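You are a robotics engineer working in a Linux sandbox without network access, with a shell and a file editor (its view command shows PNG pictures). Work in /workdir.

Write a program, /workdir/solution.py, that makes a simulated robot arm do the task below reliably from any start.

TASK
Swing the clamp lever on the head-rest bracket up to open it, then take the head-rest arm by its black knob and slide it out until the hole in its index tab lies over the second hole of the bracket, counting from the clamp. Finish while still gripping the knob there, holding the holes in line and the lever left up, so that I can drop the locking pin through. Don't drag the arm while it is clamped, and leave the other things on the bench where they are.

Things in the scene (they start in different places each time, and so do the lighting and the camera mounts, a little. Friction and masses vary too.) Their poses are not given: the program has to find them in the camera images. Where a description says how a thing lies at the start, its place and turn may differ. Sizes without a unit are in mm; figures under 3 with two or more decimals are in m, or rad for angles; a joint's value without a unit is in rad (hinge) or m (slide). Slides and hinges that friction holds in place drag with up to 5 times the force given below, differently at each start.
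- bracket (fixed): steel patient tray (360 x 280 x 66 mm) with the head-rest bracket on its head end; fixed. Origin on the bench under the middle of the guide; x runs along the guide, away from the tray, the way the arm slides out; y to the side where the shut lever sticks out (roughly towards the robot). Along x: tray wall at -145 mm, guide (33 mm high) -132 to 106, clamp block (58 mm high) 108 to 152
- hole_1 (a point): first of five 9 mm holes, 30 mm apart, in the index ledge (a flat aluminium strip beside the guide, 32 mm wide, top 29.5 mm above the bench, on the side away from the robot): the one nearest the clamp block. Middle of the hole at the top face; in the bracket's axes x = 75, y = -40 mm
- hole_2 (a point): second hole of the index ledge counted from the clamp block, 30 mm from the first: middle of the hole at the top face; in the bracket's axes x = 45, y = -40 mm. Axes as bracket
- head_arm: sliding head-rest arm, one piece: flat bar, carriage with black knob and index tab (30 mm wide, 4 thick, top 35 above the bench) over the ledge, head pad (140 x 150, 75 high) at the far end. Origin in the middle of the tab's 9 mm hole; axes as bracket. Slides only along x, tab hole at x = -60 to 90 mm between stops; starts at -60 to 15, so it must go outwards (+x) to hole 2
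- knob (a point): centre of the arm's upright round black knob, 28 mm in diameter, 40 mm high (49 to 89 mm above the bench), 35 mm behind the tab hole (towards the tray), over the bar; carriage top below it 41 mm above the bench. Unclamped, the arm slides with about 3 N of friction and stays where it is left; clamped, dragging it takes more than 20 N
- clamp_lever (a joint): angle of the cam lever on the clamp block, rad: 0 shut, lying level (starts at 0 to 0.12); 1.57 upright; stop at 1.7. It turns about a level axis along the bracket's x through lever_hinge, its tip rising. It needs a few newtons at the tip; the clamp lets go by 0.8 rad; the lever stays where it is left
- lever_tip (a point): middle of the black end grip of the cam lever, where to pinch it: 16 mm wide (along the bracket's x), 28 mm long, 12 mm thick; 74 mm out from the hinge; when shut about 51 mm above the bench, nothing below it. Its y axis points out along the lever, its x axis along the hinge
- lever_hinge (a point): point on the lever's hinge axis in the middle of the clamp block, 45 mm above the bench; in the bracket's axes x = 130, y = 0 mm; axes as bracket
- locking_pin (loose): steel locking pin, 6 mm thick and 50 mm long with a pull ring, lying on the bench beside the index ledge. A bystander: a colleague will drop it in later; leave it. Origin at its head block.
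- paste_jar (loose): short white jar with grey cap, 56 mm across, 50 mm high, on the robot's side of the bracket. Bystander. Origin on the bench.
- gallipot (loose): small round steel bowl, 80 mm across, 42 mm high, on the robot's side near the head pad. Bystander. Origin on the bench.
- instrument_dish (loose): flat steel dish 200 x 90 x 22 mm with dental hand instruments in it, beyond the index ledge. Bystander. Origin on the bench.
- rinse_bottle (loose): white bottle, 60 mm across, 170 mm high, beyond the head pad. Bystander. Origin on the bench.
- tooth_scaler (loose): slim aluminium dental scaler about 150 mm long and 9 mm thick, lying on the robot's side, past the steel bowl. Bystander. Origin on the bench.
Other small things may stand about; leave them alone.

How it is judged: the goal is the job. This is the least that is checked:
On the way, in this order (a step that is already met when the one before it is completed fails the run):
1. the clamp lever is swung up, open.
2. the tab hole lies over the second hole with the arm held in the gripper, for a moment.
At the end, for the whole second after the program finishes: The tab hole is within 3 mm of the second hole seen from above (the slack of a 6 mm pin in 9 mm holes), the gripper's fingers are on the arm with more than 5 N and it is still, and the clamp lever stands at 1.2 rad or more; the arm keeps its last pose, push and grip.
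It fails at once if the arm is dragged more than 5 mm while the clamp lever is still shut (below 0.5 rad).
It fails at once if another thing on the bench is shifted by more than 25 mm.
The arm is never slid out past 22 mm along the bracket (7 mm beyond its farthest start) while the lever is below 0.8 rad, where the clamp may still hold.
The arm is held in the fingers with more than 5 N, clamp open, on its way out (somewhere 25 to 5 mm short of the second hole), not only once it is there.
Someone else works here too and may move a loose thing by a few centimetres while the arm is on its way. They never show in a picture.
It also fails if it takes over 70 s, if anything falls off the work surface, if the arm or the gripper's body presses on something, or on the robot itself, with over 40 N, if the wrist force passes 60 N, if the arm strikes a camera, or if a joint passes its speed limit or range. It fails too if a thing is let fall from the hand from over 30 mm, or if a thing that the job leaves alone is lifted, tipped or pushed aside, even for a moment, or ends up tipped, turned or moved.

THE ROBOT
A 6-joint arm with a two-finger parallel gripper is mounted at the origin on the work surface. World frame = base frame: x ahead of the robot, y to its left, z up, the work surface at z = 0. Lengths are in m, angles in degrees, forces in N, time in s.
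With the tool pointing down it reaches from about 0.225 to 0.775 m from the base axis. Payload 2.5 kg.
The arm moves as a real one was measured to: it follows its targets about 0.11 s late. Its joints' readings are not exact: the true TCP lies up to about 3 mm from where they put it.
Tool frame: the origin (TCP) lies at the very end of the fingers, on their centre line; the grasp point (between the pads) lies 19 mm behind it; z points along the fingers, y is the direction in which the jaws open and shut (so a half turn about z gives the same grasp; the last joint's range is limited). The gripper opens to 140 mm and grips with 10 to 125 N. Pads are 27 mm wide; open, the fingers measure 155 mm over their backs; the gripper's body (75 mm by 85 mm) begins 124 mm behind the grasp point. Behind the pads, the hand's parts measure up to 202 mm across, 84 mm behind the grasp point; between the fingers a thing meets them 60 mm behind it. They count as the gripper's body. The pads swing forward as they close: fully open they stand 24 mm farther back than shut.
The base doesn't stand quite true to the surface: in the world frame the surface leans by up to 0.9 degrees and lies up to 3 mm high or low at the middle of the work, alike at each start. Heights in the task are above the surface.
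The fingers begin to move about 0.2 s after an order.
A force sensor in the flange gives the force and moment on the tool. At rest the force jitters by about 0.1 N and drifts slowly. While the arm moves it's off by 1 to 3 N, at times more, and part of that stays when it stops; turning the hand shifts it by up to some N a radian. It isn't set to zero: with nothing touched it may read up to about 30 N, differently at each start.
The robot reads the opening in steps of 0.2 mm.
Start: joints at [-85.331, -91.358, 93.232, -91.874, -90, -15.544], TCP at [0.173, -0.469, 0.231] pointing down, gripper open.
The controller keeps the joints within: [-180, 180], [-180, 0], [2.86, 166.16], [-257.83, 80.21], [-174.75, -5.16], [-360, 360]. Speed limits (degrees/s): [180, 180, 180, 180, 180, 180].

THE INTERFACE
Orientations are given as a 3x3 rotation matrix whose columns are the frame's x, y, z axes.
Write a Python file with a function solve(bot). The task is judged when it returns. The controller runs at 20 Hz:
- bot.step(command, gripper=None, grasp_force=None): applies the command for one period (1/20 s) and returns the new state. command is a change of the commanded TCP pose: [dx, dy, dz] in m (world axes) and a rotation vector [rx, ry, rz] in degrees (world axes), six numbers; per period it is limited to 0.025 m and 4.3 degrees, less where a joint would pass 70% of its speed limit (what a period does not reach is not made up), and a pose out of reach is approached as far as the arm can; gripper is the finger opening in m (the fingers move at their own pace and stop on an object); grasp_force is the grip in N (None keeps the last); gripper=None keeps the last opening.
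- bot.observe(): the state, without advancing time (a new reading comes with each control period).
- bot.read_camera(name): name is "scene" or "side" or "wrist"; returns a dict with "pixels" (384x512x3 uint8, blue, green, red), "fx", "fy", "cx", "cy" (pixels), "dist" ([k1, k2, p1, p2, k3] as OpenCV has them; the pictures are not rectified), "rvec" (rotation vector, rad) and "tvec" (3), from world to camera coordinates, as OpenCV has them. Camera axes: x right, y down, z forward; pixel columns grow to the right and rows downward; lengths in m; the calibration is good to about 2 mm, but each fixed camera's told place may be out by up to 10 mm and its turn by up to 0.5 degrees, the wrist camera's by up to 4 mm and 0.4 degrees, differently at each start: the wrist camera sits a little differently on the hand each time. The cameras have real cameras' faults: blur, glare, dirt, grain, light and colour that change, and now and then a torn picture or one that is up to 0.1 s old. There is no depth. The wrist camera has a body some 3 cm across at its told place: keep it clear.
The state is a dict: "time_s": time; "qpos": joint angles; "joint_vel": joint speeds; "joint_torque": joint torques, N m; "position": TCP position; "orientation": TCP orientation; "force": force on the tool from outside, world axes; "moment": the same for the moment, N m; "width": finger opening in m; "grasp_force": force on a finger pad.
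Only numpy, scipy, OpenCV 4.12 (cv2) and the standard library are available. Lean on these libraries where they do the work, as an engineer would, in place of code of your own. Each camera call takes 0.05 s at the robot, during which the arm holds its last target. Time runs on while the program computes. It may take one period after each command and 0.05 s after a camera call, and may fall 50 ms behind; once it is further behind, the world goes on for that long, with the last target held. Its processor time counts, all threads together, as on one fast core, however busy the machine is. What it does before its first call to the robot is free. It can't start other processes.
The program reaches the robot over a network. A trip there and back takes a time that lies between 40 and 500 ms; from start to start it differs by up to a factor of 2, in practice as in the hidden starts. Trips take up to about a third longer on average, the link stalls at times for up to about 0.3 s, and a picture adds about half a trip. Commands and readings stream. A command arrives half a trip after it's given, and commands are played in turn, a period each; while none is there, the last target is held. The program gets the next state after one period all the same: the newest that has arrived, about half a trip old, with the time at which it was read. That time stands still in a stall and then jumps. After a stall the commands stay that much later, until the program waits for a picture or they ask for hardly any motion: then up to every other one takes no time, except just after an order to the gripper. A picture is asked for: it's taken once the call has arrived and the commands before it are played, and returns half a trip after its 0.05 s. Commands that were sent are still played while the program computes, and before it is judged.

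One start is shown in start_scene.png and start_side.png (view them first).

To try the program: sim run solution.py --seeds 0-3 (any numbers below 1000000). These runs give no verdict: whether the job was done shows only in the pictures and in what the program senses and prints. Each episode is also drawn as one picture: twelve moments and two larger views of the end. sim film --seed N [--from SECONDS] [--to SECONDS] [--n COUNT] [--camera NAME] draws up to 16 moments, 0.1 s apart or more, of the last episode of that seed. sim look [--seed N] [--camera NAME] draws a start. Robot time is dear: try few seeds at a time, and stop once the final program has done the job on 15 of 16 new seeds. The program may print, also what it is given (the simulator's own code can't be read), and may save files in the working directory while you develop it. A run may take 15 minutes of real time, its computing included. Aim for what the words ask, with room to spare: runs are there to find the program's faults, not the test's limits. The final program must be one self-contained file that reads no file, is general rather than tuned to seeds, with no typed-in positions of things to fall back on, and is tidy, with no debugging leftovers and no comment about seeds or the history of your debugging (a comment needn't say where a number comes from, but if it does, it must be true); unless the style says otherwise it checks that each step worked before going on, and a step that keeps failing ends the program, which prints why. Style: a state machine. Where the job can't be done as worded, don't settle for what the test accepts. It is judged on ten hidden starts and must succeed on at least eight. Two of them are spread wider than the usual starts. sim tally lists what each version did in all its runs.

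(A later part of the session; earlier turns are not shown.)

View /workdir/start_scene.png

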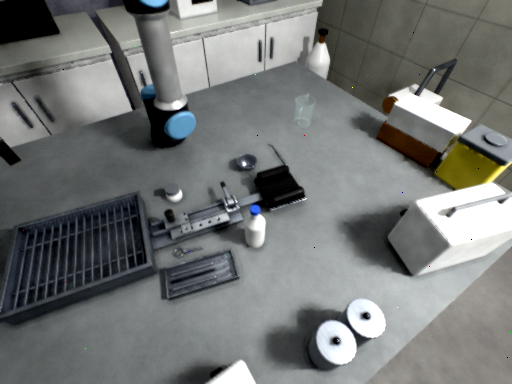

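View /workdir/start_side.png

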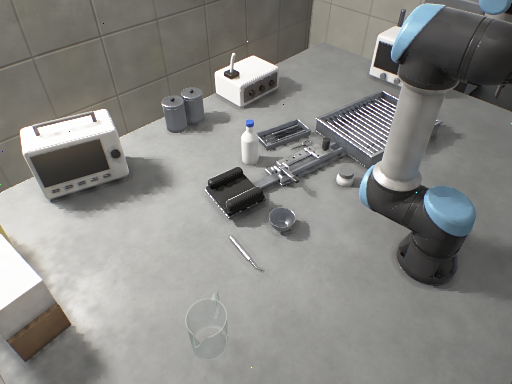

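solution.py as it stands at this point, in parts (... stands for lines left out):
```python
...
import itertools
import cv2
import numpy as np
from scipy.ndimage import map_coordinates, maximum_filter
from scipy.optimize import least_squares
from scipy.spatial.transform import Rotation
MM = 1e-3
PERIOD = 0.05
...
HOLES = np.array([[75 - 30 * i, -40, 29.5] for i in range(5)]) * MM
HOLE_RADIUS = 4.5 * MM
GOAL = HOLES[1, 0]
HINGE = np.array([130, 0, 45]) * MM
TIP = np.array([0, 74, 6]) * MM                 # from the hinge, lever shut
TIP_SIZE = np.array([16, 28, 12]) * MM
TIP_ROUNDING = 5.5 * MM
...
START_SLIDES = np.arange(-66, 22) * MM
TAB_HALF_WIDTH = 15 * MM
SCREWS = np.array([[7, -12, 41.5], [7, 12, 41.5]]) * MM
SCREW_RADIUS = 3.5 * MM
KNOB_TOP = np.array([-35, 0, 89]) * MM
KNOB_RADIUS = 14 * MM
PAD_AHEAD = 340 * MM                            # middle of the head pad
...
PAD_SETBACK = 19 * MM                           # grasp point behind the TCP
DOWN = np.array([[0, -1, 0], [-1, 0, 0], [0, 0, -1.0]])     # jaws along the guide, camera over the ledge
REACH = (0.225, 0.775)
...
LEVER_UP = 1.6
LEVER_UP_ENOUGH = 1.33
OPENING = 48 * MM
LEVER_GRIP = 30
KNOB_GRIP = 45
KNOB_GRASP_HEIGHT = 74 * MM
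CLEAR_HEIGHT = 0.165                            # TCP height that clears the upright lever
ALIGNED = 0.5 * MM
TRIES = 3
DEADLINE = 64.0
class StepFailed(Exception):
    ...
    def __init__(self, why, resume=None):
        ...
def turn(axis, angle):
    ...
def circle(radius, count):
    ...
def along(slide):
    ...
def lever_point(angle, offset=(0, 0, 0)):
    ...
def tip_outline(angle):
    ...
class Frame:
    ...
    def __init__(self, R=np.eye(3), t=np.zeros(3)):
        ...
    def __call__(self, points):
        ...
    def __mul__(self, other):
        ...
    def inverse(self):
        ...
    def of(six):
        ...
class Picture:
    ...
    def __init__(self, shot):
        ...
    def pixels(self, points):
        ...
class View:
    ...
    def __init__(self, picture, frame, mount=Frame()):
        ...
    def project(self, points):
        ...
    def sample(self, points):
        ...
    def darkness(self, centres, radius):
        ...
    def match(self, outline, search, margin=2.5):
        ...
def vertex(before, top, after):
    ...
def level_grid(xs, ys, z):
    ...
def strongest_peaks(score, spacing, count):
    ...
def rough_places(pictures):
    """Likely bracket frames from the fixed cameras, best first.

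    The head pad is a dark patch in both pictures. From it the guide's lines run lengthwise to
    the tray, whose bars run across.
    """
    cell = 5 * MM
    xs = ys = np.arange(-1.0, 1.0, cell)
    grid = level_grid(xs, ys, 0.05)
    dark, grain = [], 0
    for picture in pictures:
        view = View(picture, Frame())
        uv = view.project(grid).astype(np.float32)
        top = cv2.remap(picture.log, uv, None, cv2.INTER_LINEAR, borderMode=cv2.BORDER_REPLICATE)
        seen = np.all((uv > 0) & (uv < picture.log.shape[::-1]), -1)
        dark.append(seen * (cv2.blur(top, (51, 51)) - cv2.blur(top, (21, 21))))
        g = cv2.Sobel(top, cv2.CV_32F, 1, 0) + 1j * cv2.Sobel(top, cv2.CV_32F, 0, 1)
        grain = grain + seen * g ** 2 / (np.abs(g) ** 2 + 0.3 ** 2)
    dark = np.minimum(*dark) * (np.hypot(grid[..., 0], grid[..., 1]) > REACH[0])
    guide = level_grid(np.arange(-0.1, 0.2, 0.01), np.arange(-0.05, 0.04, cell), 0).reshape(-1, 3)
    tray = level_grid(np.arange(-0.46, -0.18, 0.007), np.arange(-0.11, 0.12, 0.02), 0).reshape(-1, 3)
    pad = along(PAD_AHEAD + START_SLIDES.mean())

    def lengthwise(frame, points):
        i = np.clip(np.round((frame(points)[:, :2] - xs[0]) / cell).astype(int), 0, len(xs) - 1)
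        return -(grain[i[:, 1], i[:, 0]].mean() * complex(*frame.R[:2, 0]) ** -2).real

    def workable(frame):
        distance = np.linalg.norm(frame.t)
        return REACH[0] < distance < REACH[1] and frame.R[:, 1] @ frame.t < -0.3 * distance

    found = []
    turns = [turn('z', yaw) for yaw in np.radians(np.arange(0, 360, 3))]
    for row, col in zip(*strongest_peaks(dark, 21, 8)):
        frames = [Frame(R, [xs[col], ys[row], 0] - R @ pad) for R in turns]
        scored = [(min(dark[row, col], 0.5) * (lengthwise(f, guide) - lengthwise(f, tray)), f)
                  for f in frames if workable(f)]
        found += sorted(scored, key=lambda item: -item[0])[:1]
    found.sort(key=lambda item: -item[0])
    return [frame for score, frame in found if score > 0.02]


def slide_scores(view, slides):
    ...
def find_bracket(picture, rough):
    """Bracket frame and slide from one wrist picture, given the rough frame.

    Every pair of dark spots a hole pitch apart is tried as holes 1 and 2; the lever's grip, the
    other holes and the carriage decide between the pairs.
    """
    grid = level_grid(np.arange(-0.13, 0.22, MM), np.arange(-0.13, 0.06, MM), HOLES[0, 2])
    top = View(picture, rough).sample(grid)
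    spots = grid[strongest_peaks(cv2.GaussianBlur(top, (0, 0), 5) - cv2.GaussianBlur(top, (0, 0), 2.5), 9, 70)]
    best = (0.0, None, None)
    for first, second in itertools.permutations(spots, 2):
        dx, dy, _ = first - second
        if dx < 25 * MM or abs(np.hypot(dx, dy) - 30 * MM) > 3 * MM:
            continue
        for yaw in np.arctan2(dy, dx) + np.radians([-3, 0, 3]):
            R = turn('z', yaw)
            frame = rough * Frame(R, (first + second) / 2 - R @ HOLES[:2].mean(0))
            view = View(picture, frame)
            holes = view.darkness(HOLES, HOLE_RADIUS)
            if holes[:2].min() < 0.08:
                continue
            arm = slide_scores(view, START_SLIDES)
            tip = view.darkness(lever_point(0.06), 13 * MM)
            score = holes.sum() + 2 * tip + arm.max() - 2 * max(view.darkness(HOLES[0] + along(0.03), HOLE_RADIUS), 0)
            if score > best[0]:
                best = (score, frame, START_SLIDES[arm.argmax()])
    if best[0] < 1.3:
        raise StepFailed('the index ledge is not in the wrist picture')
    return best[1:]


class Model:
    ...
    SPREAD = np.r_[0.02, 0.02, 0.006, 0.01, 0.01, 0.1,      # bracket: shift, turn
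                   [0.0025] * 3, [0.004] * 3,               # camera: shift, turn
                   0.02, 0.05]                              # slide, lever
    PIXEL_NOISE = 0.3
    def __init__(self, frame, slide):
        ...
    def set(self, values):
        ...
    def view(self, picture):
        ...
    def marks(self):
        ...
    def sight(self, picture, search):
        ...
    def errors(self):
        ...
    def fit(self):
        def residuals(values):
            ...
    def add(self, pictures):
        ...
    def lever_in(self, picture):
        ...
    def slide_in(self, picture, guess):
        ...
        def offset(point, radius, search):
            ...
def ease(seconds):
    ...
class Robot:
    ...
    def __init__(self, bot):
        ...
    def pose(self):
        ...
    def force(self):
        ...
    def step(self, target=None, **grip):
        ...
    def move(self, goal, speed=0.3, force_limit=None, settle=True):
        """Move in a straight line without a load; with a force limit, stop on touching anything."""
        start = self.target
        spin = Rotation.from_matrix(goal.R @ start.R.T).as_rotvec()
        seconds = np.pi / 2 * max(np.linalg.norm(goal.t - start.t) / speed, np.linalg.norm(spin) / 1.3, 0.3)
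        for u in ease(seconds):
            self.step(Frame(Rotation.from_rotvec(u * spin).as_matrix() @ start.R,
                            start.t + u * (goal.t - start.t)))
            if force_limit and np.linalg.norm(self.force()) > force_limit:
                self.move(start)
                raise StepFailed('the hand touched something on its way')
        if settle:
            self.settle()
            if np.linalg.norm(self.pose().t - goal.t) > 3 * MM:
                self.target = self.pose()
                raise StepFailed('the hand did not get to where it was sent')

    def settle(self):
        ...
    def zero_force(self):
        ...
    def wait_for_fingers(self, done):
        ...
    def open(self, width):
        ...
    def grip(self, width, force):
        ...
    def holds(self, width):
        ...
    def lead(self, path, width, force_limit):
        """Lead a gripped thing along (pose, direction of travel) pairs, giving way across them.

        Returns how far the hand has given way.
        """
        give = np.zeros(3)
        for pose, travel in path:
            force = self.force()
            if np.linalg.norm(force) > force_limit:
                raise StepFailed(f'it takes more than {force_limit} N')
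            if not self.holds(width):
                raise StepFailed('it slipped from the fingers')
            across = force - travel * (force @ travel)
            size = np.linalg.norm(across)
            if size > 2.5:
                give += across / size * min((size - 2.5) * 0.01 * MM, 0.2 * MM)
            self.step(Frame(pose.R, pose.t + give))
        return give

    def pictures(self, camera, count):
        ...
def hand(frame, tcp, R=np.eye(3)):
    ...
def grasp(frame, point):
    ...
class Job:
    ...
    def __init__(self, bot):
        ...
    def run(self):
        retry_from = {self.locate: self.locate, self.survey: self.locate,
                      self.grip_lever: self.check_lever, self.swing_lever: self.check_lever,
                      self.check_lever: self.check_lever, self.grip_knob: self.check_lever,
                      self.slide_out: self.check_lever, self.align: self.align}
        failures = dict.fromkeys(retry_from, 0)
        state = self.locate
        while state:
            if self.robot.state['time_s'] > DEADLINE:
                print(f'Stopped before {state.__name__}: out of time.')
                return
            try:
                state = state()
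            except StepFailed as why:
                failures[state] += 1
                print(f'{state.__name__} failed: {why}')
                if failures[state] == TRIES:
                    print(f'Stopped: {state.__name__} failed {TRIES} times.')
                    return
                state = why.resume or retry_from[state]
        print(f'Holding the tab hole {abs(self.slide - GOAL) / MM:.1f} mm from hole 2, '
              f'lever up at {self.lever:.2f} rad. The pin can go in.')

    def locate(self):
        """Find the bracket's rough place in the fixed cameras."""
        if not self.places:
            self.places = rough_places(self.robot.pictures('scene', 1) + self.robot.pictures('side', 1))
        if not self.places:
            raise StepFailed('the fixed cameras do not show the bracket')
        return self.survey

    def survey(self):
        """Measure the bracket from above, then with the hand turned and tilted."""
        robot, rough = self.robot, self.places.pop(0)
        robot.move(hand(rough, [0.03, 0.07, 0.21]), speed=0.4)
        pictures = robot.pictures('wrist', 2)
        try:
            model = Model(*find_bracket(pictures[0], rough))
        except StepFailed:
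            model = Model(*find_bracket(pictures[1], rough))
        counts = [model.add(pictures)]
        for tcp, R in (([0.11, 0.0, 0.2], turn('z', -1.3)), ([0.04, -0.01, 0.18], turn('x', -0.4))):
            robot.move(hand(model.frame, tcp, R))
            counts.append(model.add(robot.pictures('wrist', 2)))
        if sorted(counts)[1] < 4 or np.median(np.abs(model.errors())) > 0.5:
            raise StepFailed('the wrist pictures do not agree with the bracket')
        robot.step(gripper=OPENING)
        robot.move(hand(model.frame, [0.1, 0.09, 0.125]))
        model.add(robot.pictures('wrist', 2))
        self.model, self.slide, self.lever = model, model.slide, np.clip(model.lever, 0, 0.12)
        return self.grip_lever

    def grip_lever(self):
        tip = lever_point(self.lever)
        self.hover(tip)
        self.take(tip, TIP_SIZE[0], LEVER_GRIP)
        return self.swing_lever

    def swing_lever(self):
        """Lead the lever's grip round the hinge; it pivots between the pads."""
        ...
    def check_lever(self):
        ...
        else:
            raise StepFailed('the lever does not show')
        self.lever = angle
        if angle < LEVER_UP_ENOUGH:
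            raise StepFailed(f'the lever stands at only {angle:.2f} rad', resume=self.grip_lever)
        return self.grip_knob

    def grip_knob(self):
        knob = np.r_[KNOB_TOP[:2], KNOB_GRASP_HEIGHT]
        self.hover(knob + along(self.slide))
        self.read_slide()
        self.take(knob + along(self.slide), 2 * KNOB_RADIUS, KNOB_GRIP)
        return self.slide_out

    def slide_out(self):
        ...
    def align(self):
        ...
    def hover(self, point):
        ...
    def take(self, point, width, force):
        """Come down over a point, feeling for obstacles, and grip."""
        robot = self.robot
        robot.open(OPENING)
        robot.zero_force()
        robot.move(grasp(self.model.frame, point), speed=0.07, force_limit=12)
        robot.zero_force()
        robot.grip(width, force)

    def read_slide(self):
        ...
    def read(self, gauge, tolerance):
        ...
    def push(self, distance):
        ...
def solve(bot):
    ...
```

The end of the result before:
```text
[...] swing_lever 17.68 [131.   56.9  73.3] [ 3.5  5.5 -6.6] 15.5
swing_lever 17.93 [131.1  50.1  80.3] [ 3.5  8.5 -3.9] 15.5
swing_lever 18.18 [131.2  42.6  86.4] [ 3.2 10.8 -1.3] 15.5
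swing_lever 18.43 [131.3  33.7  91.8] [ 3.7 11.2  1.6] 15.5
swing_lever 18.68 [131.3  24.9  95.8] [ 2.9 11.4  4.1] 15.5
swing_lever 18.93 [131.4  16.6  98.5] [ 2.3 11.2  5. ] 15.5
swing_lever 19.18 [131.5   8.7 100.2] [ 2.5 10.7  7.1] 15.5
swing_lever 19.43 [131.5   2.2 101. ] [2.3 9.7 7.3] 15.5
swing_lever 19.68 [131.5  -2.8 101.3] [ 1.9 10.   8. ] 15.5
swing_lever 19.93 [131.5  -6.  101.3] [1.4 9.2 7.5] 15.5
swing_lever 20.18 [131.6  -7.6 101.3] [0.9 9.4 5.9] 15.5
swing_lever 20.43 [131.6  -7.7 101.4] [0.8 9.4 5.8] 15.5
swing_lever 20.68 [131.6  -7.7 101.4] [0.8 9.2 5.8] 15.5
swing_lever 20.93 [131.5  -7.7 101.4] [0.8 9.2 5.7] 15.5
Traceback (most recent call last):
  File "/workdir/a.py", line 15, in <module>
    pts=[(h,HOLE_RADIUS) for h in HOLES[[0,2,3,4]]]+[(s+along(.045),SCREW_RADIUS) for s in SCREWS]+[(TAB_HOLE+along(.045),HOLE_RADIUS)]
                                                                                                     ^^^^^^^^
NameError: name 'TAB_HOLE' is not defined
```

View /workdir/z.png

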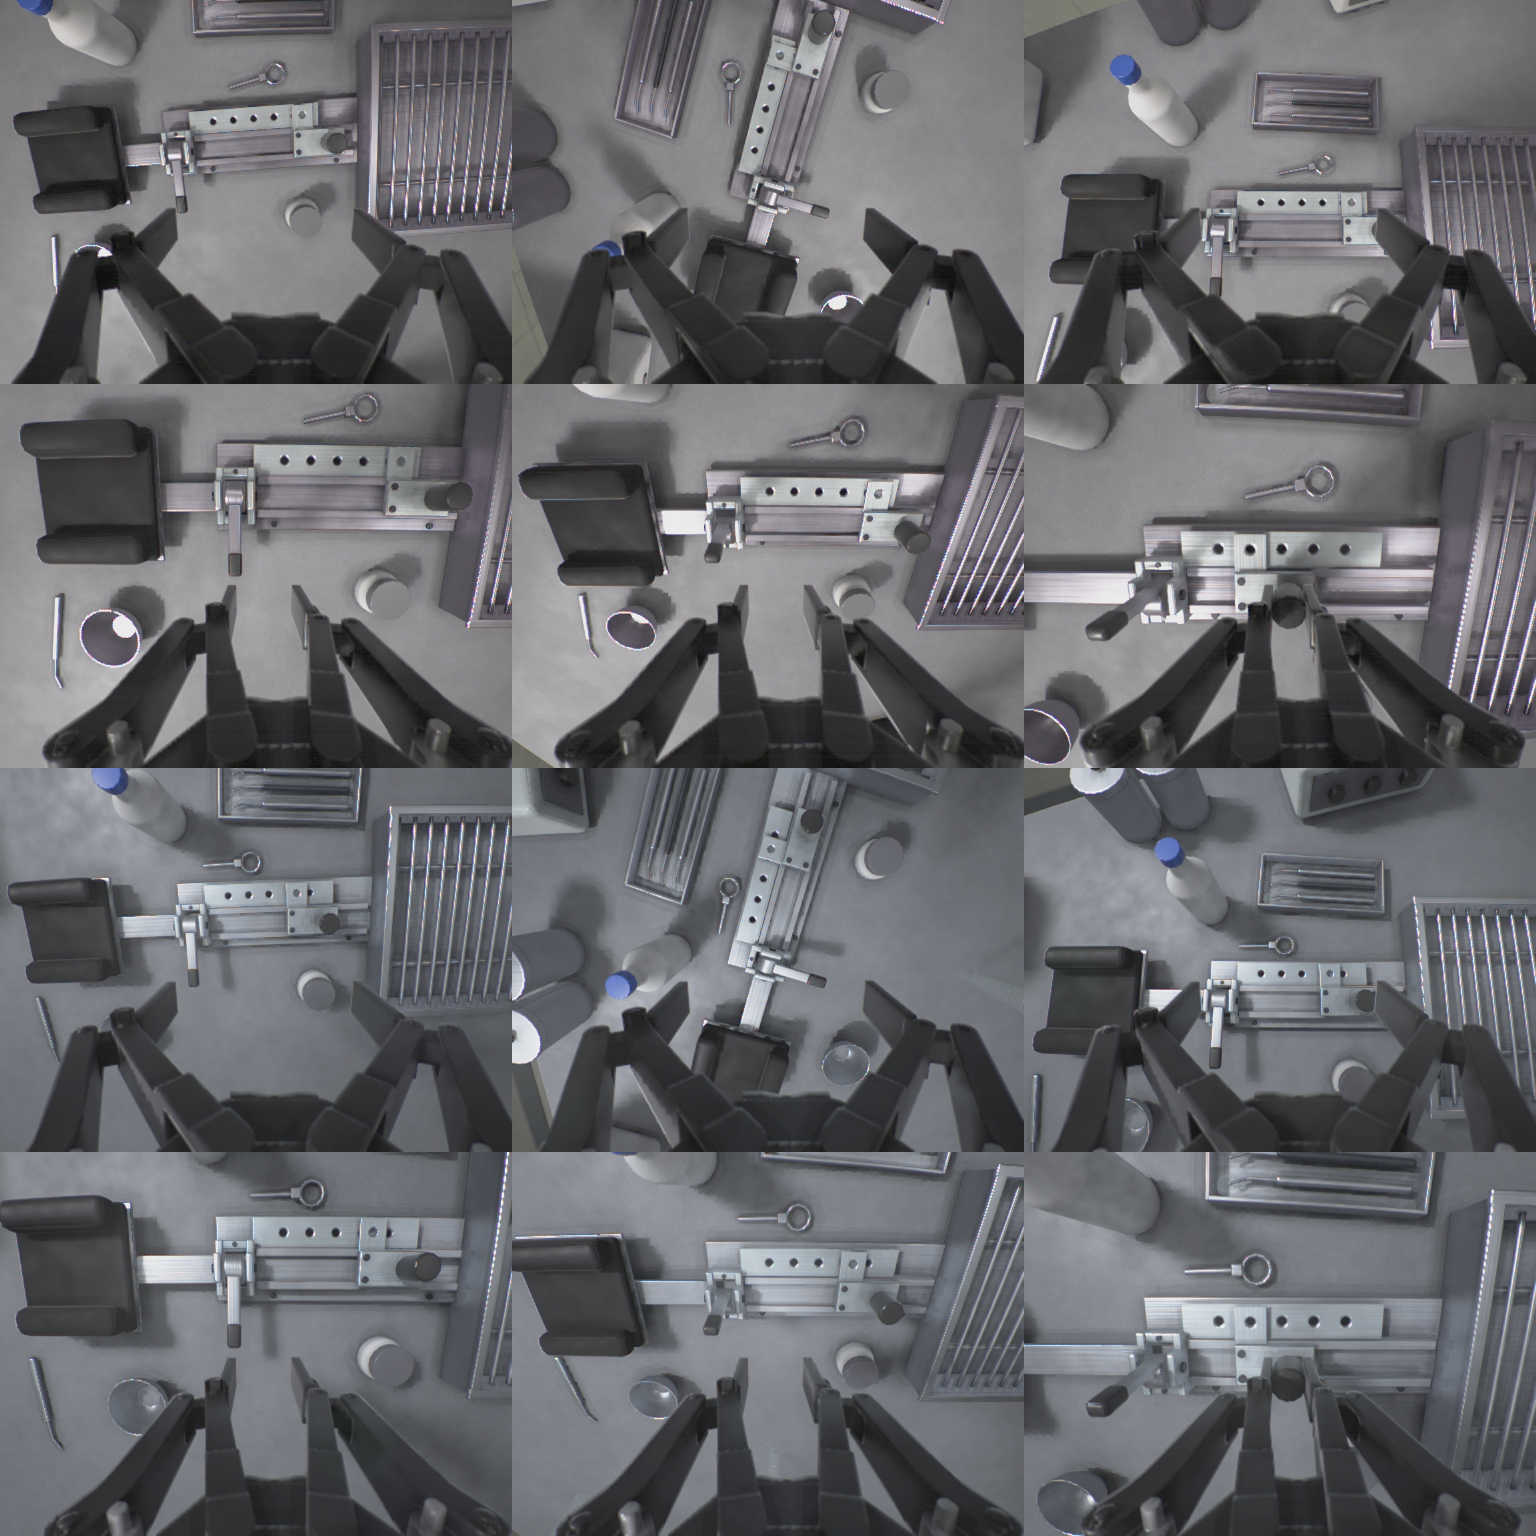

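```bash
cd /workdir; python3 - <<'E'
s=open('solution.py').read()
def rep(a,b):
    global s
    assert a in s,a
    s=s.replace(a,b)
rep('''            if np.linalg.norm(self.pose().t - goal.t) > 3 * MM:
                self.target = self.pose()
                raise StepFailed('the hand did not get to where it was sent')
''','''            if np.linalg.norm(self.pose().t - goal.t) > 1 * MM:
                self.target = self.pose()       # out of reach: go on from where the arm got to
''')
rep('''        robot = self.robot
        robot.open(OPENING)
        robot.zero_force()
        robot.move(grasp(self.model.frame, point), speed=0.07, force_limit=12)
''','''        robot, goal = self.robot, grasp(self.model.frame, point)
        robot.open(OPENING)
        robot.zero_force()
        robot.move(goal, speed=0.07, force_limit=12)
        if np.linalg.norm(robot.pose().t - goal.t) > 2 * MM:
            raise StepFailed('the hand did not get to the grasp')
''')
rep("if score > 0.02]","if score > max(0.4 * found[0][0], 0.02)]")
rep('''        if not self.places:
            self.places = rough_places(self.robot.pictures('scene', 1) + self.robot.pictures('side', 1))
''','''        self.places = rough_places(self.robot.pictures('scene', 1) + self.robot.pictures('side', 1))
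''')
rep("self.survey: self.locate","self.survey: self.survey")
rep("""        robot, rough = self.robot, self.places.pop(0)
""","""        robot, rough = self.robot, self.places.pop(0)
        self.places.append(rough)               # another try starts from the next likely place
""")
rep('''giving way across them.

        Returns how far the hand has given way.
        """''','''giving way across them."""''')
rep("        return give\n","")
rep('''            score = holes.sum() + 2 * tip + arm.max() - 2 * max(view.darkness(HOLES[0] + along(0.03), HOLE_RADIUS), 0)
''','''            hole_too_many = max(view.darkness(2 * HOLES[0] - HOLES[1], HOLE_RADIUS), 0)
            score = holes.sum() + 2 * tip + arm.max() - 2 * hole_too_many
''')
rep('''    spots = grid[strongest_peaks(cv2.GaussianBlur(top, (0, 0), 5) - cv2.GaussianBlur(top, (0, 0), 2.5), 9, 70)]
''','''    spottiness = cv2.GaussianBlur(top, (0, 0), 5) - cv2.GaussianBlur(top, (0, 0), 2.5)
    spots = grid[strongest_peaks(spottiness, 9, 70)]
''')
rep('''    def grip_lever(self):
''','''    def grip_lever(self):
        """Pinch the lever's end grip from above."""
''')
rep('''    def grip_knob(self):
''','''    def grip_knob(self):
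        """Take the knob from above, with the jaws along the guide."""
''')
open('solution.py','w').write(s)
E
sed -n '/^# -* motion/,$p' solution.py; sim run solution.py --seeds 100-107 | grep -v drawn
```

```text
# ---------------------------------------------------------------- motion

def ease(seconds):
    """Progress from 0 to 1, one value a period, starting and ending at rest."""
    return 0.5 - 0.5 * np.cos(np.linspace(0, np.pi, int(np.ceil(seconds / PERIOD)) + 1)[1:])


class Robot:
    """Keeps track of the commanded pose and moves it smoothly."""

    def __init__(self, bot):
        self.bot = bot
        self.state = bot.observe()
        self.target = self.pose()
        self.force_zero = np.array(self.state['force'])

    def pose(self):
        return Frame(np.array(self.state['orientation']), self.state['position'])

    def force(self):
        return np.array(self.state['force']) - self.force_zero

    def step(self, target=None, **grip):
        target = target or self.target
        spin = Rotation.from_matrix(target.R @ self.target.R.T).as_rotvec(degrees=True)
        self.state = self.bot.step(np.r_[target.t - self.target.t, spin], **grip)
        self.target = target

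    def move(self, goal, speed=0.3, force_limit=None, settle=True):
        """Move in a straight line without a load; with a force limit, stop on touching anything."""
        start = self.target
        spin = Rotation.from_matrix(goal.R @ start.R.T).as_rotvec()
        seconds = np.pi / 2 * max(np.linalg.norm(goal.t - start.t) / speed, np.linalg.norm(spin) / 1.3, 0.3)
        for u in ease(seconds):
            self.step(Frame(Rotation.from_rotvec(u * spin).as_matrix() @ start.R,
                            start.t + u * (goal.t - start.t)))
            if force_limit and np.linalg.norm(self.force()) > force_limit:
                self.move(start)
                raise StepFailed('the hand touched something on its way')
        if settle:
            self.settle()
            if np.linalg.norm(self.pose().t - goal.t) > 1 * MM:
                self.target = self.pose()       # out of reach: go on from where the arm got to

    def settle(self):
        """Wait until the commands on their way are played and the arm is at rest."""
        for count in range(40):
            self.step()
            arrived = np.linalg.norm(self.pose().t - self.target.t) < 0.5 * MM or count > 20
            if count >= 3 and arrived and np.abs(self.state['joint_vel']).max() < 0.4:
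                return

    def zero_force(self):
        self.force_zero = np.array(self.state['force'])

    def wait_for_fingers(self, done):
        """Wait until the fingers stand still with the condition met; says whether they did."""
        widths = []
        for _ in range(70):
            self.step()
            widths.append(self.state['width'])
            if len(widths) > 3 and np.ptp(widths[-4:]) < 0.5 * MM and done():
                return True
        return False

    def open(self, width):
        self.step(gripper=width)
        if not self.wait_for_fingers(lambda: abs(self.state['width'] - width) < 3 * MM):
            raise StepFailed('the fingers did not open')

    def grip(self, width, force):
        """Close on a thing of this width."""
        self.step(gripper=0.0, grasp_force=force)
        self.wait_for_fingers(lambda: self.state['grasp_force'] > 0.5 * force or self.state['width'] < width / 2)
        if not self.holds(width):
            raise StepFailed(f'the fingers closed to {self.state["width"] / MM:.1f} mm, '
                             f'not on a thing of {width / MM:.0f} mm')

    def holds(self, width):
        return abs(self.state['width'] - width) < 4 * MM and self.state['grasp_force'] > 6

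    def lead(self, path, width, force_limit):
        """Lead a gripped thing along (pose, direction of travel) pairs, giving way across them."""
        give = np.zeros(3)
        for pose, travel in path:
            force = self.force()
            if np.linalg.norm(force) > force_limit:
                raise StepFailed(f'it takes more than {force_limit} N')
            if not self.holds(width):
                raise StepFailed('it slipped from the fingers')
            across = force - travel * (force @ travel)
            size = np.linalg.norm(across)
            if size > 2.5:
                give += across / size * min((size - 2.5) * 0.01 * MM, 0.2 * MM)
            self.step(Frame(pose.R, pose.t + give))

    def pictures(self, camera, count):
        pictures = [Picture(self.bot.read_camera(camera)) for _ in range(count)]
        self.state = self.bot.observe()
        return pictures


# ---------------------------------------------------------------- the job

def hand(frame, tcp, R=np.eye(3)):
    """World pose of the hand with its TCP at a point of the bracket, turned by R from DOWN."""
    return frame * Frame(R @ DOWN, tcp)


def grasp(frame, point):
    return hand(frame, point - [0, 0, PAD_SETBACK])


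class Job:
    """The state machine. Each state does a step, checks it and returns the next state."""

    def __init__(self, bot):
        self.robot = Robot(bot)
        self.places = []
        self.model = None
        self.slide = self.lever = None

    def run(self):
        retry_from = {self.locate: self.locate, self.survey: self.survey,
                      self.grip_lever: self.check_lever, self.swing_lever: self.check_lever,
                      self.check_lever: self.check_lever, self.grip_knob: self.check_lever,
                      self.slide_out: self.check_lever, self.align: self.align}
        failures = dict.fromkeys(retry_from, 0)
        state = self.locate
        while state:
            if self.robot.state['time_s'] > DEADLINE:
                print(f'Stopped before {state.__name__}: out of time.')
                return
            try:
                state = state()
            except StepFailed as why:
                failures[state] += 1
                print(f'{state.__name__} failed: {why}')
                if failures[state] == TRIES:
                    print(f'Stopped: {state.__name__} failed {TRIES} times.')
                    return
                state = why.resume or retry_from[state]
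        print(f'Holding the tab hole {abs(self.slide - GOAL) / MM:.1f} mm from hole 2, '
              f'lever up at {self.lever:.2f} rad. The pin can go in.')

    def locate(self):
        """Find the bracket's rough place in the fixed cameras."""
        self.places = rough_places(self.robot.pictures('scene', 1) + self.robot.pictures('side', 1))
        if not self.places:
            raise StepFailed('the fixed cameras do not show the bracket')
        return self.survey

    def survey(self):
        """Measure the bracket from above, then with the hand turned and tilted."""
        robot, rough = self.robot, self.places.pop(0)
        self.places.append(rough)               # another try starts from the next likely place
        robot.move(hand(rough, [0.03, 0.07, 0.21]), speed=0.4)
        pictures = robot.pictures('wrist', 2)
        try:
            model = Model(*find_bracket(pictures[0], rough))
        except StepFailed:
            model = Model(*find_bracket(pictures[1], rough))
        counts = [model.add(pictures)]
        for tcp, R in (([0.11, 0.0, 0.2], turn('z', -1.3)), ([0.04, -0.01, 0.18], turn('x', -0.4))):
            robot.move(hand(model.frame, tcp, R))
            counts.append(model.add(robot.pictures('wrist', 2)))
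        if sorted(counts)[1] < 4 or np.median(np.abs(model.errors())) > 0.5:
            raise StepFailed('the wrist pictures do not agree with the bracket')
        robot.step(gripper=OPENING)
        robot.move(hand(model.frame, [0.1, 0.09, 0.125]))
        model.add(robot.pictures('wrist', 2))
        self.model, self.slide, self.lever = model, model.slide, np.clip(model.lever, 0, 0.12)
        return self.grip_lever

    def grip_lever(self):
        """Pinch the lever's end grip from above."""
        tip = lever_point(self.lever)
        self.hover(tip)
        self.take(tip, TIP_SIZE[0], LEVER_GRIP)
        return self.swing_lever

    def swing_lever(self):
        """Lead the lever's grip round the hinge; it pivots between the pads."""
        frame, sweep = self.model.frame, LEVER_UP - self.lever
        angles = self.lever + sweep * ease(1.0 + 2.2 * sweep)
        path = [(grasp(frame, lever_point(a)), frame.R @ turn('x', a)[:, 2]) for a in angles]
        self.robot.lead(path, TIP_SIZE[0], force_limit=42)
        self.robot.settle()
        return self.check_lever

    def check_lever(self):
        """Let go, rise, and look at the lever aslant, so that its grip stands against the bench."""
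        robot, frame = self.robot, self.model.frame
        robot.open(OPENING)
        x, y, z = frame.inverse()(robot.target.t)
        robot.move(hand(frame, [x, y, max(z, CLEAR_HEIGHT)]), speed=0.2, settle=False)
        for x, y, slant in ((0.07, 0.02, 0.3), (0.05, 0.01, 0.0), (0.1, 0.07, 0.0)):
            robot.move(hand(frame, [x, y, CLEAR_HEIGHT], turn('x', slant)))
            angle = self.read(self.model.lever_in, 0.1)
            if angle is not None:
                break
        else:
            raise StepFailed('the lever does not show')
        self.lever = angle
        if angle < LEVER_UP_ENOUGH:
            raise StepFailed(f'the lever stands at only {angle:.2f} rad', resume=self.grip_lever)
        return self.grip_knob

    def grip_knob(self):
        """Take the knob from above, with the jaws along the guide."""
        knob = np.r_[KNOB_TOP[:2], KNOB_GRASP_HEIGHT]
        self.hover(knob + along(self.slide))
        self.read_slide()
        self.take(knob + along(self.slide), 2 * KNOB_RADIUS, KNOB_GRIP)
        return self.slide_out

    def slide_out(self):
        """Lead the arm out to where hole 2 should be."""
        self.push(GOAL - self.slide)
        return self.align

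    def align(self):
        """Read the tab against the holes and correct until they are in line."""
        for _ in range(5):
            if not self.robot.holds(2 * KNOB_RADIUS):
                raise StepFailed('the knob is not in the fingers', resume=self.check_lever)
            if not self.read_slide():
                raise StepFailed('the carriage and the holes do not show clearly')
            if abs(GOAL - self.slide) < ALIGNED:
                return None
            self.push(GOAL - self.slide)
        raise StepFailed('the tab hole does not come to rest over hole 2')

    def hover(self, point):
        """Go across at the present height, then down to just above a point."""
        robot, frame = self.robot, self.model.frame
        above = grasp(frame, point + [0, 0, 0.055])
        across = np.r_[above.t[:2], max(above.t[2], robot.target.t[2])]
        robot.move(Frame(above.R, across), settle=False)
        robot.move(above)

    def take(self, point, width, force):
        """Come down over a point, feeling for obstacles, and grip."""
        robot, goal = self.robot, grasp(self.model.frame, point)
        robot.open(OPENING)
        robot.zero_force()
        robot.move(goal, speed=0.07, force_limit=12)
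        if np.linalg.norm(robot.pose().t - goal.t) > 2 * MM:
            raise StepFailed('the hand did not get to the grasp')
        robot.zero_force()
        robot.grip(width, force)

    def read_slide(self):
        """Bring the slide up to date from the wrist camera; says whether it could."""
        slide = self.read(lambda picture: self.model.slide_in(picture, self.slide), 0.5 * MM)
        if slide is not None:
            self.slide = slide
        return slide is not None

    def read(self, gauge, tolerance):
        """A value on which two wrist pictures agree, or None."""
        values = []
        for _ in range(4):
            value = gauge(self.robot.pictures('wrist', 1)[0])
            if value is None:
                continue
            for other in values:
                if abs(value - other) < tolerance:
                    return (value + other) / 2
            values.append(value)
        return None

    def push(self, distance):
        """Lead the gripped arm this far along the guide."""
        robot, start, travel = self.robot, self.robot.target, self.model.frame.R[:, 0]
        path = [(Frame(start.R, start.t + u * distance * travel), travel)
                for u in ease(0.6 + abs(distance) / 0.035)]
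        try:
            robot.lead(path, 2 * KNOB_RADIUS, force_limit=35)
        finally:
            robot.settle()
            self.slide += (robot.target.t - start.t) @ travel


def solve(bot):
    Job(bot).run()
seed 100: ran (30.46 s, 0.72 s of it while the program computed)
  peaks (forces smoothed over 0.04 s; joint_speed as a share of its limit): {'wrist_N': 15.31, 'joint_speed': 0.4}
  printed:
    Holding the tab hole 0.4 mm from hole 2, lever up at 1.52 rad. The pin can go in.
seed 101: ran (35.47 s, 0.72 s of it while the program computed)
  peaks (forces smoothed over 0.04 s; joint_speed as a share of its limit): {'wrist_N': 15.86, 'joint_speed': 0.47}
  printed:
    Holding the tab hole 0.1 mm from hole 2, lever up at 1.48 rad. The pin can go in.
seed 102: ran (32.32 s, 0.72 s of it while the program computed)
  peaks (forces smoothed over 0.04 s; joint_speed as a share of its limit): {'wrist_N': 20.77, 'joint_speed': 0.43}
  printed:
    Holding the tab hole 0.1 mm from hole 2, lever up at 1.44 rad. The pin can go in.
seed 103: ran (31.56 s, 0.71 s of it while the program computed)
  peaks (forces smoothed over 0.04 s; joint_speed as a share of its limit): {'wrist_N': 15.02, 'joint_speed': 0.44}
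  printed:
    Holding the tab hole 0.1 mm from hole 2, lever up at 1.50 rad. The pin can go in.
seed 104: ran (30.72 s, 0.66 s of it while the program computed)
  peaks (forces smoothed over 0.04 s; joint_speed as a share of its limit): {'wrist_N': 14.31, 'joint_speed': 0.45}
  printed:
    Holding the tab hole 0.1 mm from hole 2, lever up at 1.48 rad. The pin can go in.
seed 105: ran (35.53 s, 0.73 s of it while the program computed)
  peaks (forces smoothed over 0.04 s; joint_speed as a share of its limit): {'wrist_N': 15.84, 'joint_speed': 0.45}
  printed:
    Holding the tab hole 0.0 mm from hole 2, lever up at 1.48 rad. The pin can go in.
seed 106: ran (34.4 s, 0.74 s of it while the program computed)
  peaks (forces smoothed over 0.04 s; joint_speed as a share of its limit): {'wrist_N': 15.23, 'joint_speed': 0.43}
  printed:
    Holding the tab hole 0.2 mm from hole 2, lever up at 1.52 rad. The pin can go in.
seed 107: ran (31.73 s, 0.69 s of it while the program computed)
  peaks (forces smoothed over 0.04 s; joint_speed as a share of its limit): {'wrist_N': 19.34, 'joint_speed': 0.45}
  printed:
    Holding the tab hole 0.1 mm from hole 2, lever up at 1.44 rad. The pin can go in.
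8 run
```

```bash
cd /workdir; sim run solution.py --seeds 108-115 | grep -v -e drawn -e printed; python3 -c "
import cv2,glob
im=[]
for s in range(100,116):
    a=cv2.imread(glob.glob(f'pics/film_*_{s}.png')[-1])[675+130:675+350,40:440].copy(); cv2.putText(a,str(s),(5,18),0,.6,(0,255,255),2); im.append(a)
cv2.imwrite('z.png',cv2.vconcat([cv2.hconcat(im[i:i+4]) for i in range(0,16,4)]))
im=[]
for s in range(100,116):
    a=cv2.imread(glob.glob(f'pics/film_*_{s}.png')[-1]); im.append(cv2.resize(cv2.hconcat([a[50:200,60:220],a[500:650,960:1120]]),None,fx=1.4,fy=1.4))
cv2.imwrite('z2.png',cv2.vconcat([cv2.hconcat(im[i:i+4]) for i in range(0,16,4)]))"; sim tally
```

View /workdir/z.png

View /workdir/z2.png

```text
seed 108: ran (35.48 s, 0.72 s of it while the program computed)
  peaks (forces smoothed over 0.04 s; joint_speed as a share of its limit): {'wrist_N': 18.53, 'joint_speed': 0.44}
    Holding the tab hole 0.0 mm from hole 2, lever up at 1.48 rad. The pin can go in.
seed 109: ran (32.24 s, 0.74 s of it while the program computed)
  peaks (forces smoothed over 0.04 s; joint_speed as a share of its limit): {'wrist_N': 14.7, 'joint_speed': 0.42}
    Holding the tab hole 0.3 mm from hole 2, lever up at 1.48 rad. The pin can go in.
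seed 110: ran (42.64 s, 0.97 s of it while the program computed)
  peaks (forces smoothed over 0.04 s; joint_speed as a share of its limit): {'wrist_N': 14.27, 'joint_speed': 0.47}
    grip_knob failed: the hand touched something on its way
    Holding the tab hole 0.1 mm from hole 2, lever up at 1.48 rad. The pin can go in.
seed 111: ran (31.42 s, 0.66 s of it while the program computed)
  peaks (forces smoothed over 0.04 s; joint_speed as a share of its limit): {'wrist_N': 15.8, 'joint_speed': 0.43}
    Holding the tab hole 0.2 mm from hole 2, lever up at 1.44 rad. The pin can go in.
seed 112: ran (34.42 s, 0.68 s of it while the program computed)
  peaks (forces smoothed over 0.04 s; joint_speed as a share of its limit): {'wrist_N': 16.8, 'joint_speed': 0.48}
    Holding the tab hole 0.4 mm from hole 2, lever up at 1.48 rad. The pin can go in.
seed 113: ran (31.43 s, 0.72 s of it while the program computed)
  peaks (forces smoothed over 0.04 s; joint_speed as a share of its limit): {'wrist_N': 13.3, 'joint_speed': 0.44}
    Holding the tab hole 0.5 mm from hole 2, lever up at 1.48 rad. The pin can go in.
seed 114: ran (35.61 s, 0.72 s of it while the program computed)
  peaks (forces smoothed over 0.04 s; joint_speed as a share of its limit): {'wrist_N': 14.02, 'joint_speed': 0.43}
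    Holding the tab hole 0.1 mm from hole 2, lever up at 1.52 rad. The pin can go in.
seed 115: ran (33.96 s, 0.75 s of it while the program computed)
  peaks (forces smoothed over 0.04 s; joint_speed as a share of its limit): {'wrist_N': 18.38, 'joint_speed': 0.48}
    Holding the tab hole 0.0 mm from hole 2, lever up at 1.48 rad. The pin can go in.
8 run
version 1, probe.py: 1 runs, on seeds 0; peak wrist force 1 N, highest fall 0 mm, largest shift of a thing to be left alone 0 mm
version 2, probe.py: 4 runs, on seeds 0,5,7-8; peak wrist force 3 N, highest fall 0 mm, largest shift of a thing to be left alone 0 mm
version 3, probe.py: 16 runs, on seeds 20-35; peak wrist force 0 N, highest fall 0 mm, largest shift of a thing to be left alone 0 mm
version 4, dev.py: 2 runs, on seeds 0-1; peak wrist force 16 N, highest fall 0 mm, largest shift of a thing to be left alone 0 mm
version 5, dev.py: 6 runs, on seeds 5,7-8,22,26,30; peak wrist force 18 N, highest fall 0 mm, largest shift of a thing to be left alone 0 mm
version 6, dev.py: 1 runs, on seeds 5; peak wrist force 13 N, highest fall 0 mm, largest shift of a thing to be left alone 0 mm
version 7, dev_weak.py: 1 runs, on seeds 22; peak wrist force 13 N, highest fall 0 mm, largest shift of a thing to be left alone 0 mm
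version 8, dev_short.py: 1 runs, on seeds 8; peak wrist force 17 N, highest fall 0 mm, largest shift of a thing to be left alone 0 mm
version 9, solution.py as it stands: 16 runs, on seeds 100-115; peak wrist force 21 N, highest fall 0 mm, largest shift of a thing to be left alone 0 mm
```

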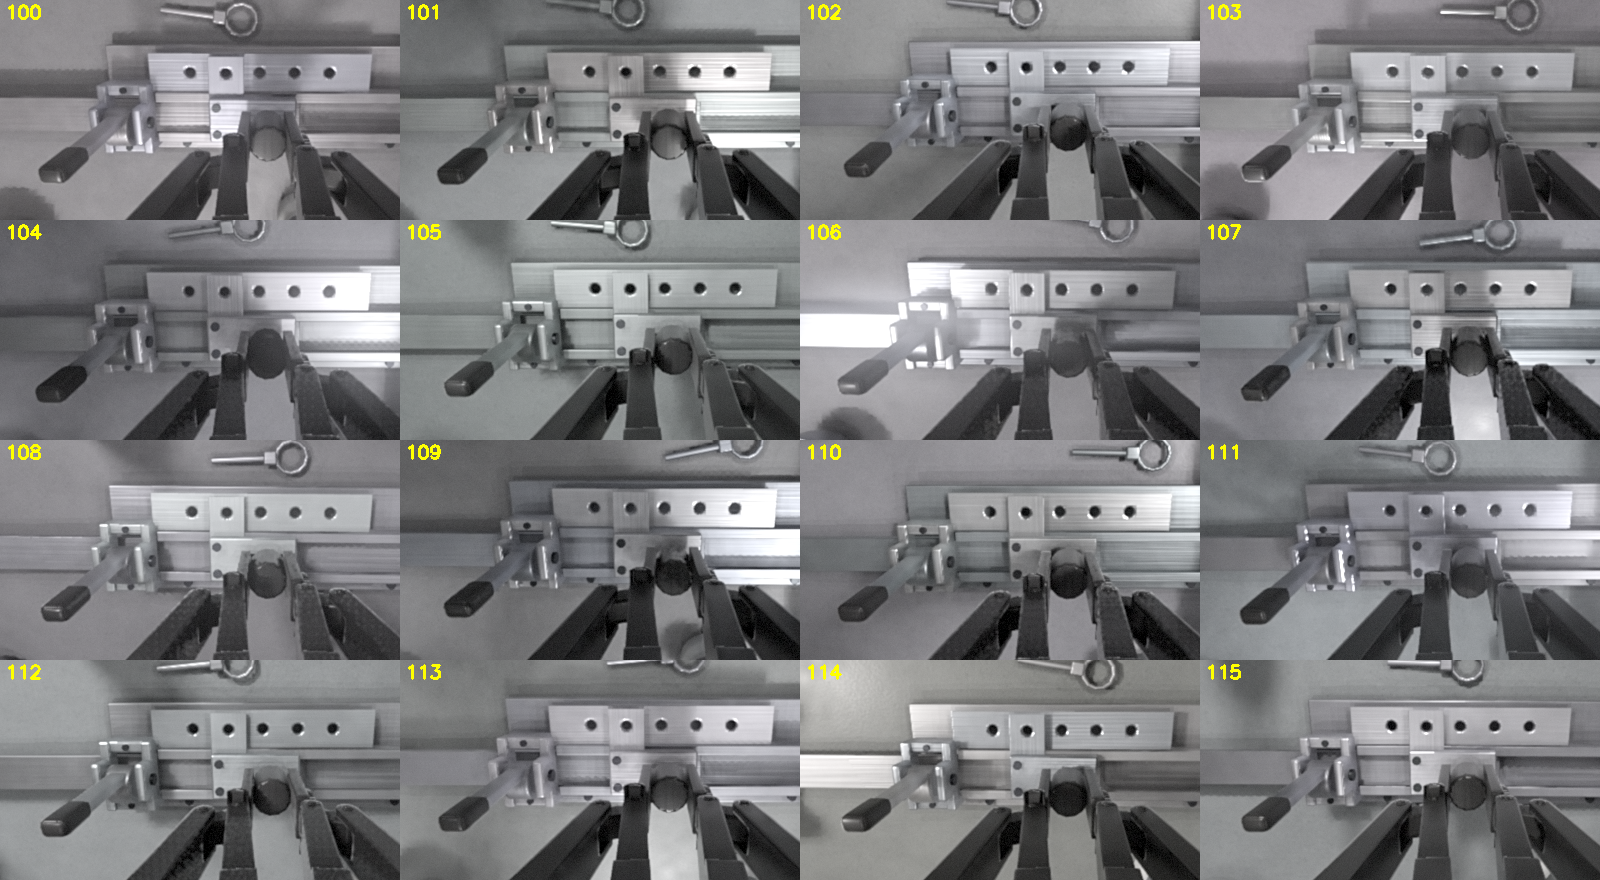

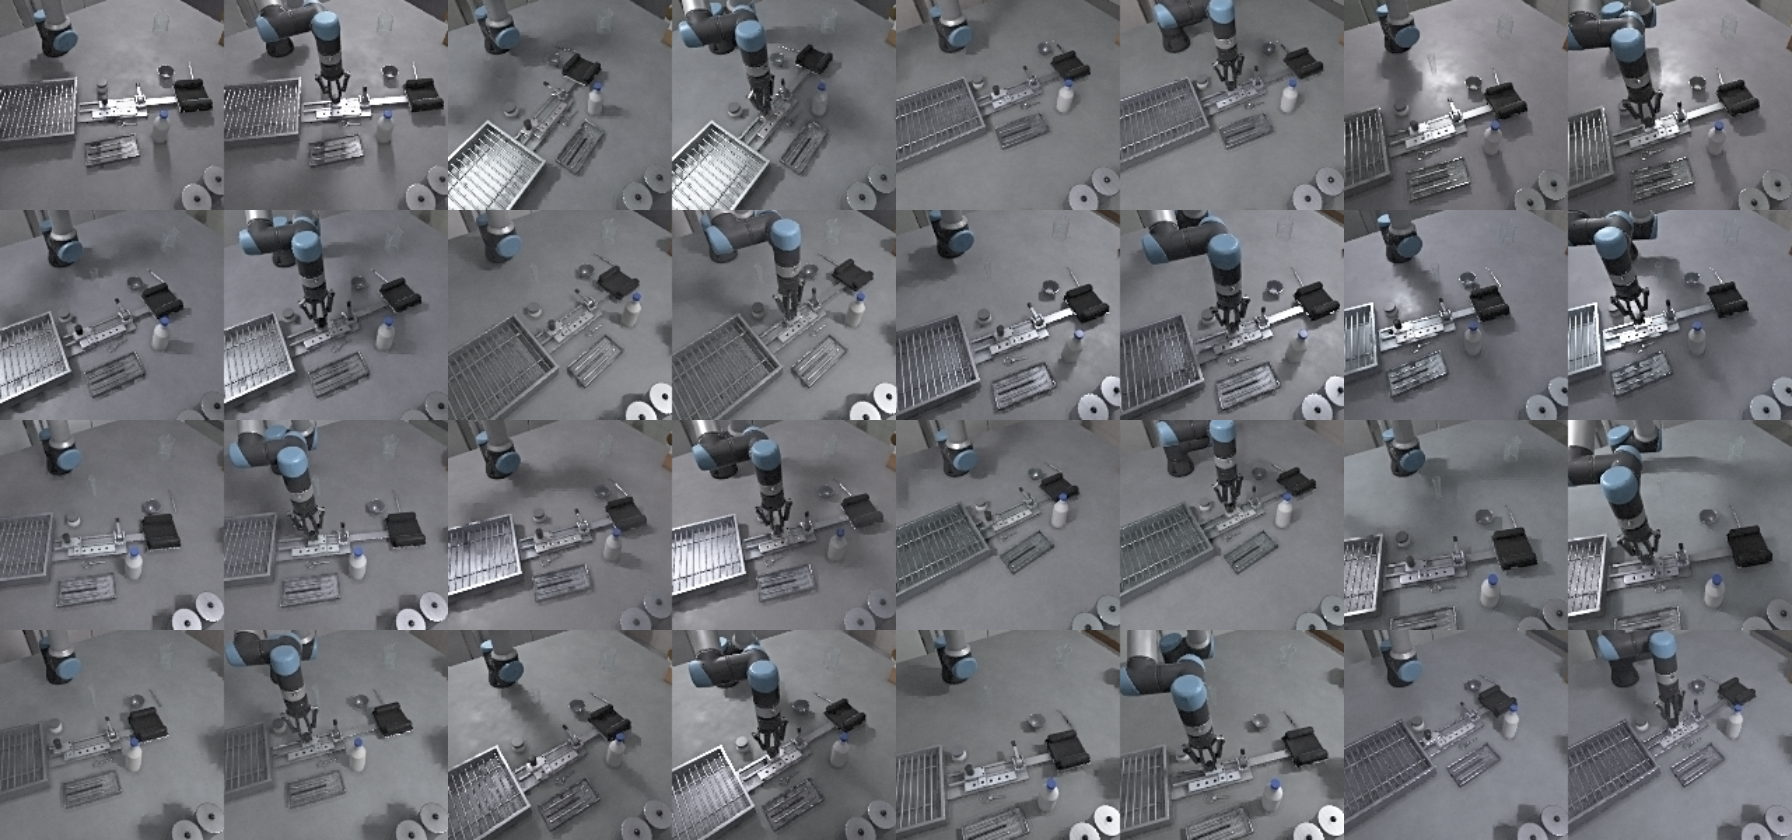

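```bash
cd /workdir; sim film --seed 110 --from 24 --to 28.5 --n 16 --camera wrist; cp "$(ls -t pics/*.png | head -1)" z.png
python3 - <<'E'
import pickle,glob,numpy as np
for f in glob.glob('d/r_*'):
    L=pickle.load(open(f,'rb'))['log']; F=np.array([l[1]['force'] for l in L if l[0]=='survey'])
    d=np.linalg.norm(F[1:-1]-(F[2:]+F[:-2])/2,axis=1); print(f,'free-air force spike',d.max().round(1))
E
```

View /workdir/z.png

```text
picture: /workdir/pics/part_0_110.png
d/r_372346.pkl free-air force spike 3.0
d/r_387709.pkl free-air force spike 2.6
d/r_401825.pkl free-air force spike 3.1
d/r_397769.pkl free-air force spike 2.9
d/r_348322.pkl free-air force spike 2.9
d/r_377585.pkl free-air force spike 3.1
d/r_402737.pkl free-air force spike 2.6
d/r_378492.pkl free-air force spike 2.8
```

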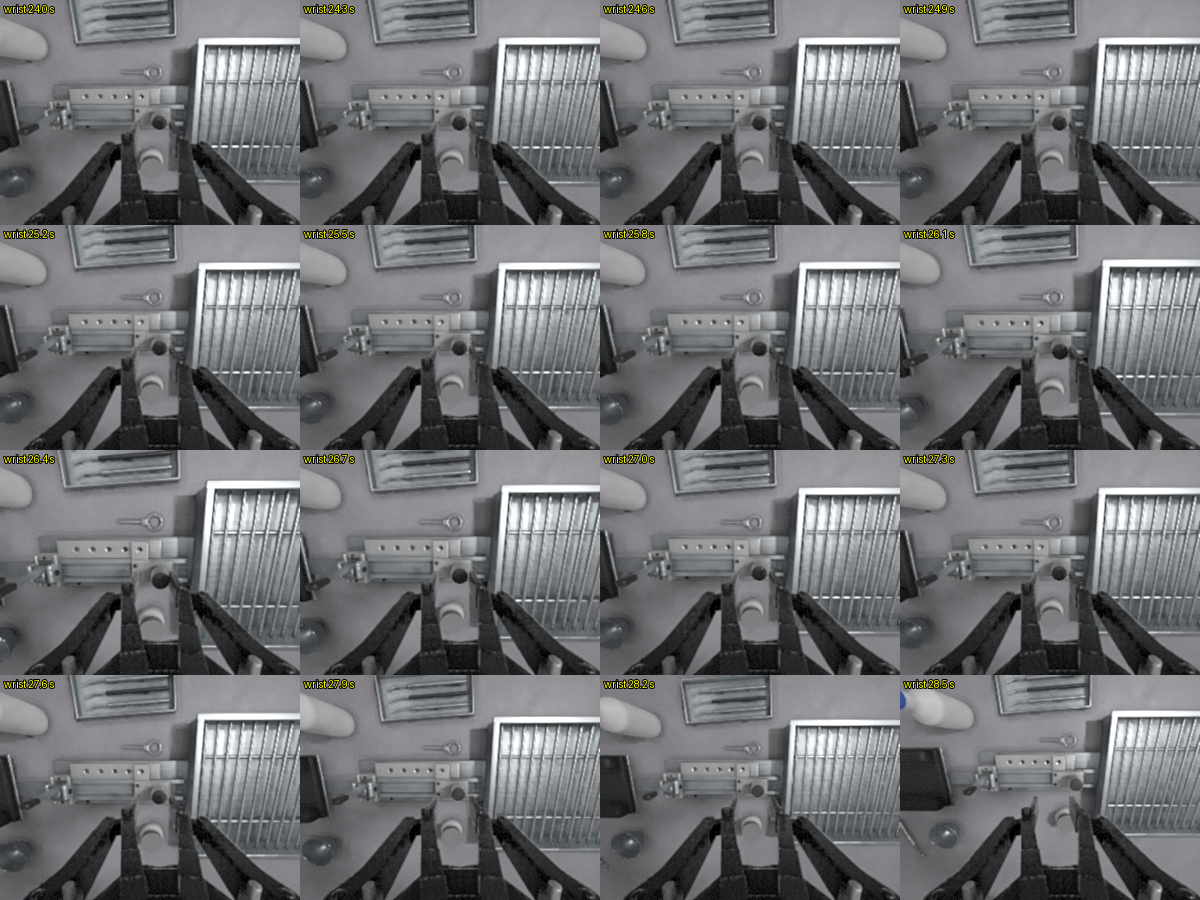

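```bash
cd /workdir; rm -rf d __pycache__ a.py b.py c.py v.py t1.py t2.py t3.py probe.py dev*.py wrap.txt z.png z2.png; ls; grep -n -i -e seed -e pickle -e 'open(' solution.py; sim tally solution.py
```

```text
pics
solution.py
start_scene.png
start_side.png
448:    def open(self, width):
576:        robot.open(OPENING)
627:        robot.open(OPENING)
version 1, probe.py: 1 runs, on seeds 0; peak wrist force 1 N, highest fall 0 mm, largest shift of a thing to be left alone 0 mm
version 2, probe.py: 4 runs, on seeds 0,5,7-8; peak wrist force 3 N, highest fall 0 mm, largest shift of a thing to be left alone 0 mm
version 3, probe.py: 16 runs, on seeds 20-35; peak wrist force 0 N, highest fall 0 mm, largest shift of a thing to be left alone 0 mm
version 4, dev.py: 2 runs, on seeds 0-1; peak wrist force 16 N, highest fall 0 mm, largest shift of a thing to be left alone 0 mm
version 5, dev.py: 6 runs, on seeds 5,7-8,22,26,30; peak wrist force 18 N, highest fall 0 mm, largest shift of a thing to be left alone 0 mm
version 6, dev.py: 1 runs, on seeds 5; peak wrist force 13 N, highest fall 0 mm, largest shift of a thing to be left alone 0 mm
version 7, dev_weak.py: 1 runs, on seeds 22; peak wrist force 13 N, highest fall 0 mm, largest shift of a thing to be left alone 0 mm
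version 8, dev_short.py: 1 runs, on seeds 8; peak wrist force 17 N, highest fall 0 mm, largest shift of a thing to be left alone 0 mm
version 9, solution.py as it stands: 16 runs, on seeds 100-115; peak wrist force 21 N, highest fall 0 mm, largest shift of a thing to be left alone 0 mm
```

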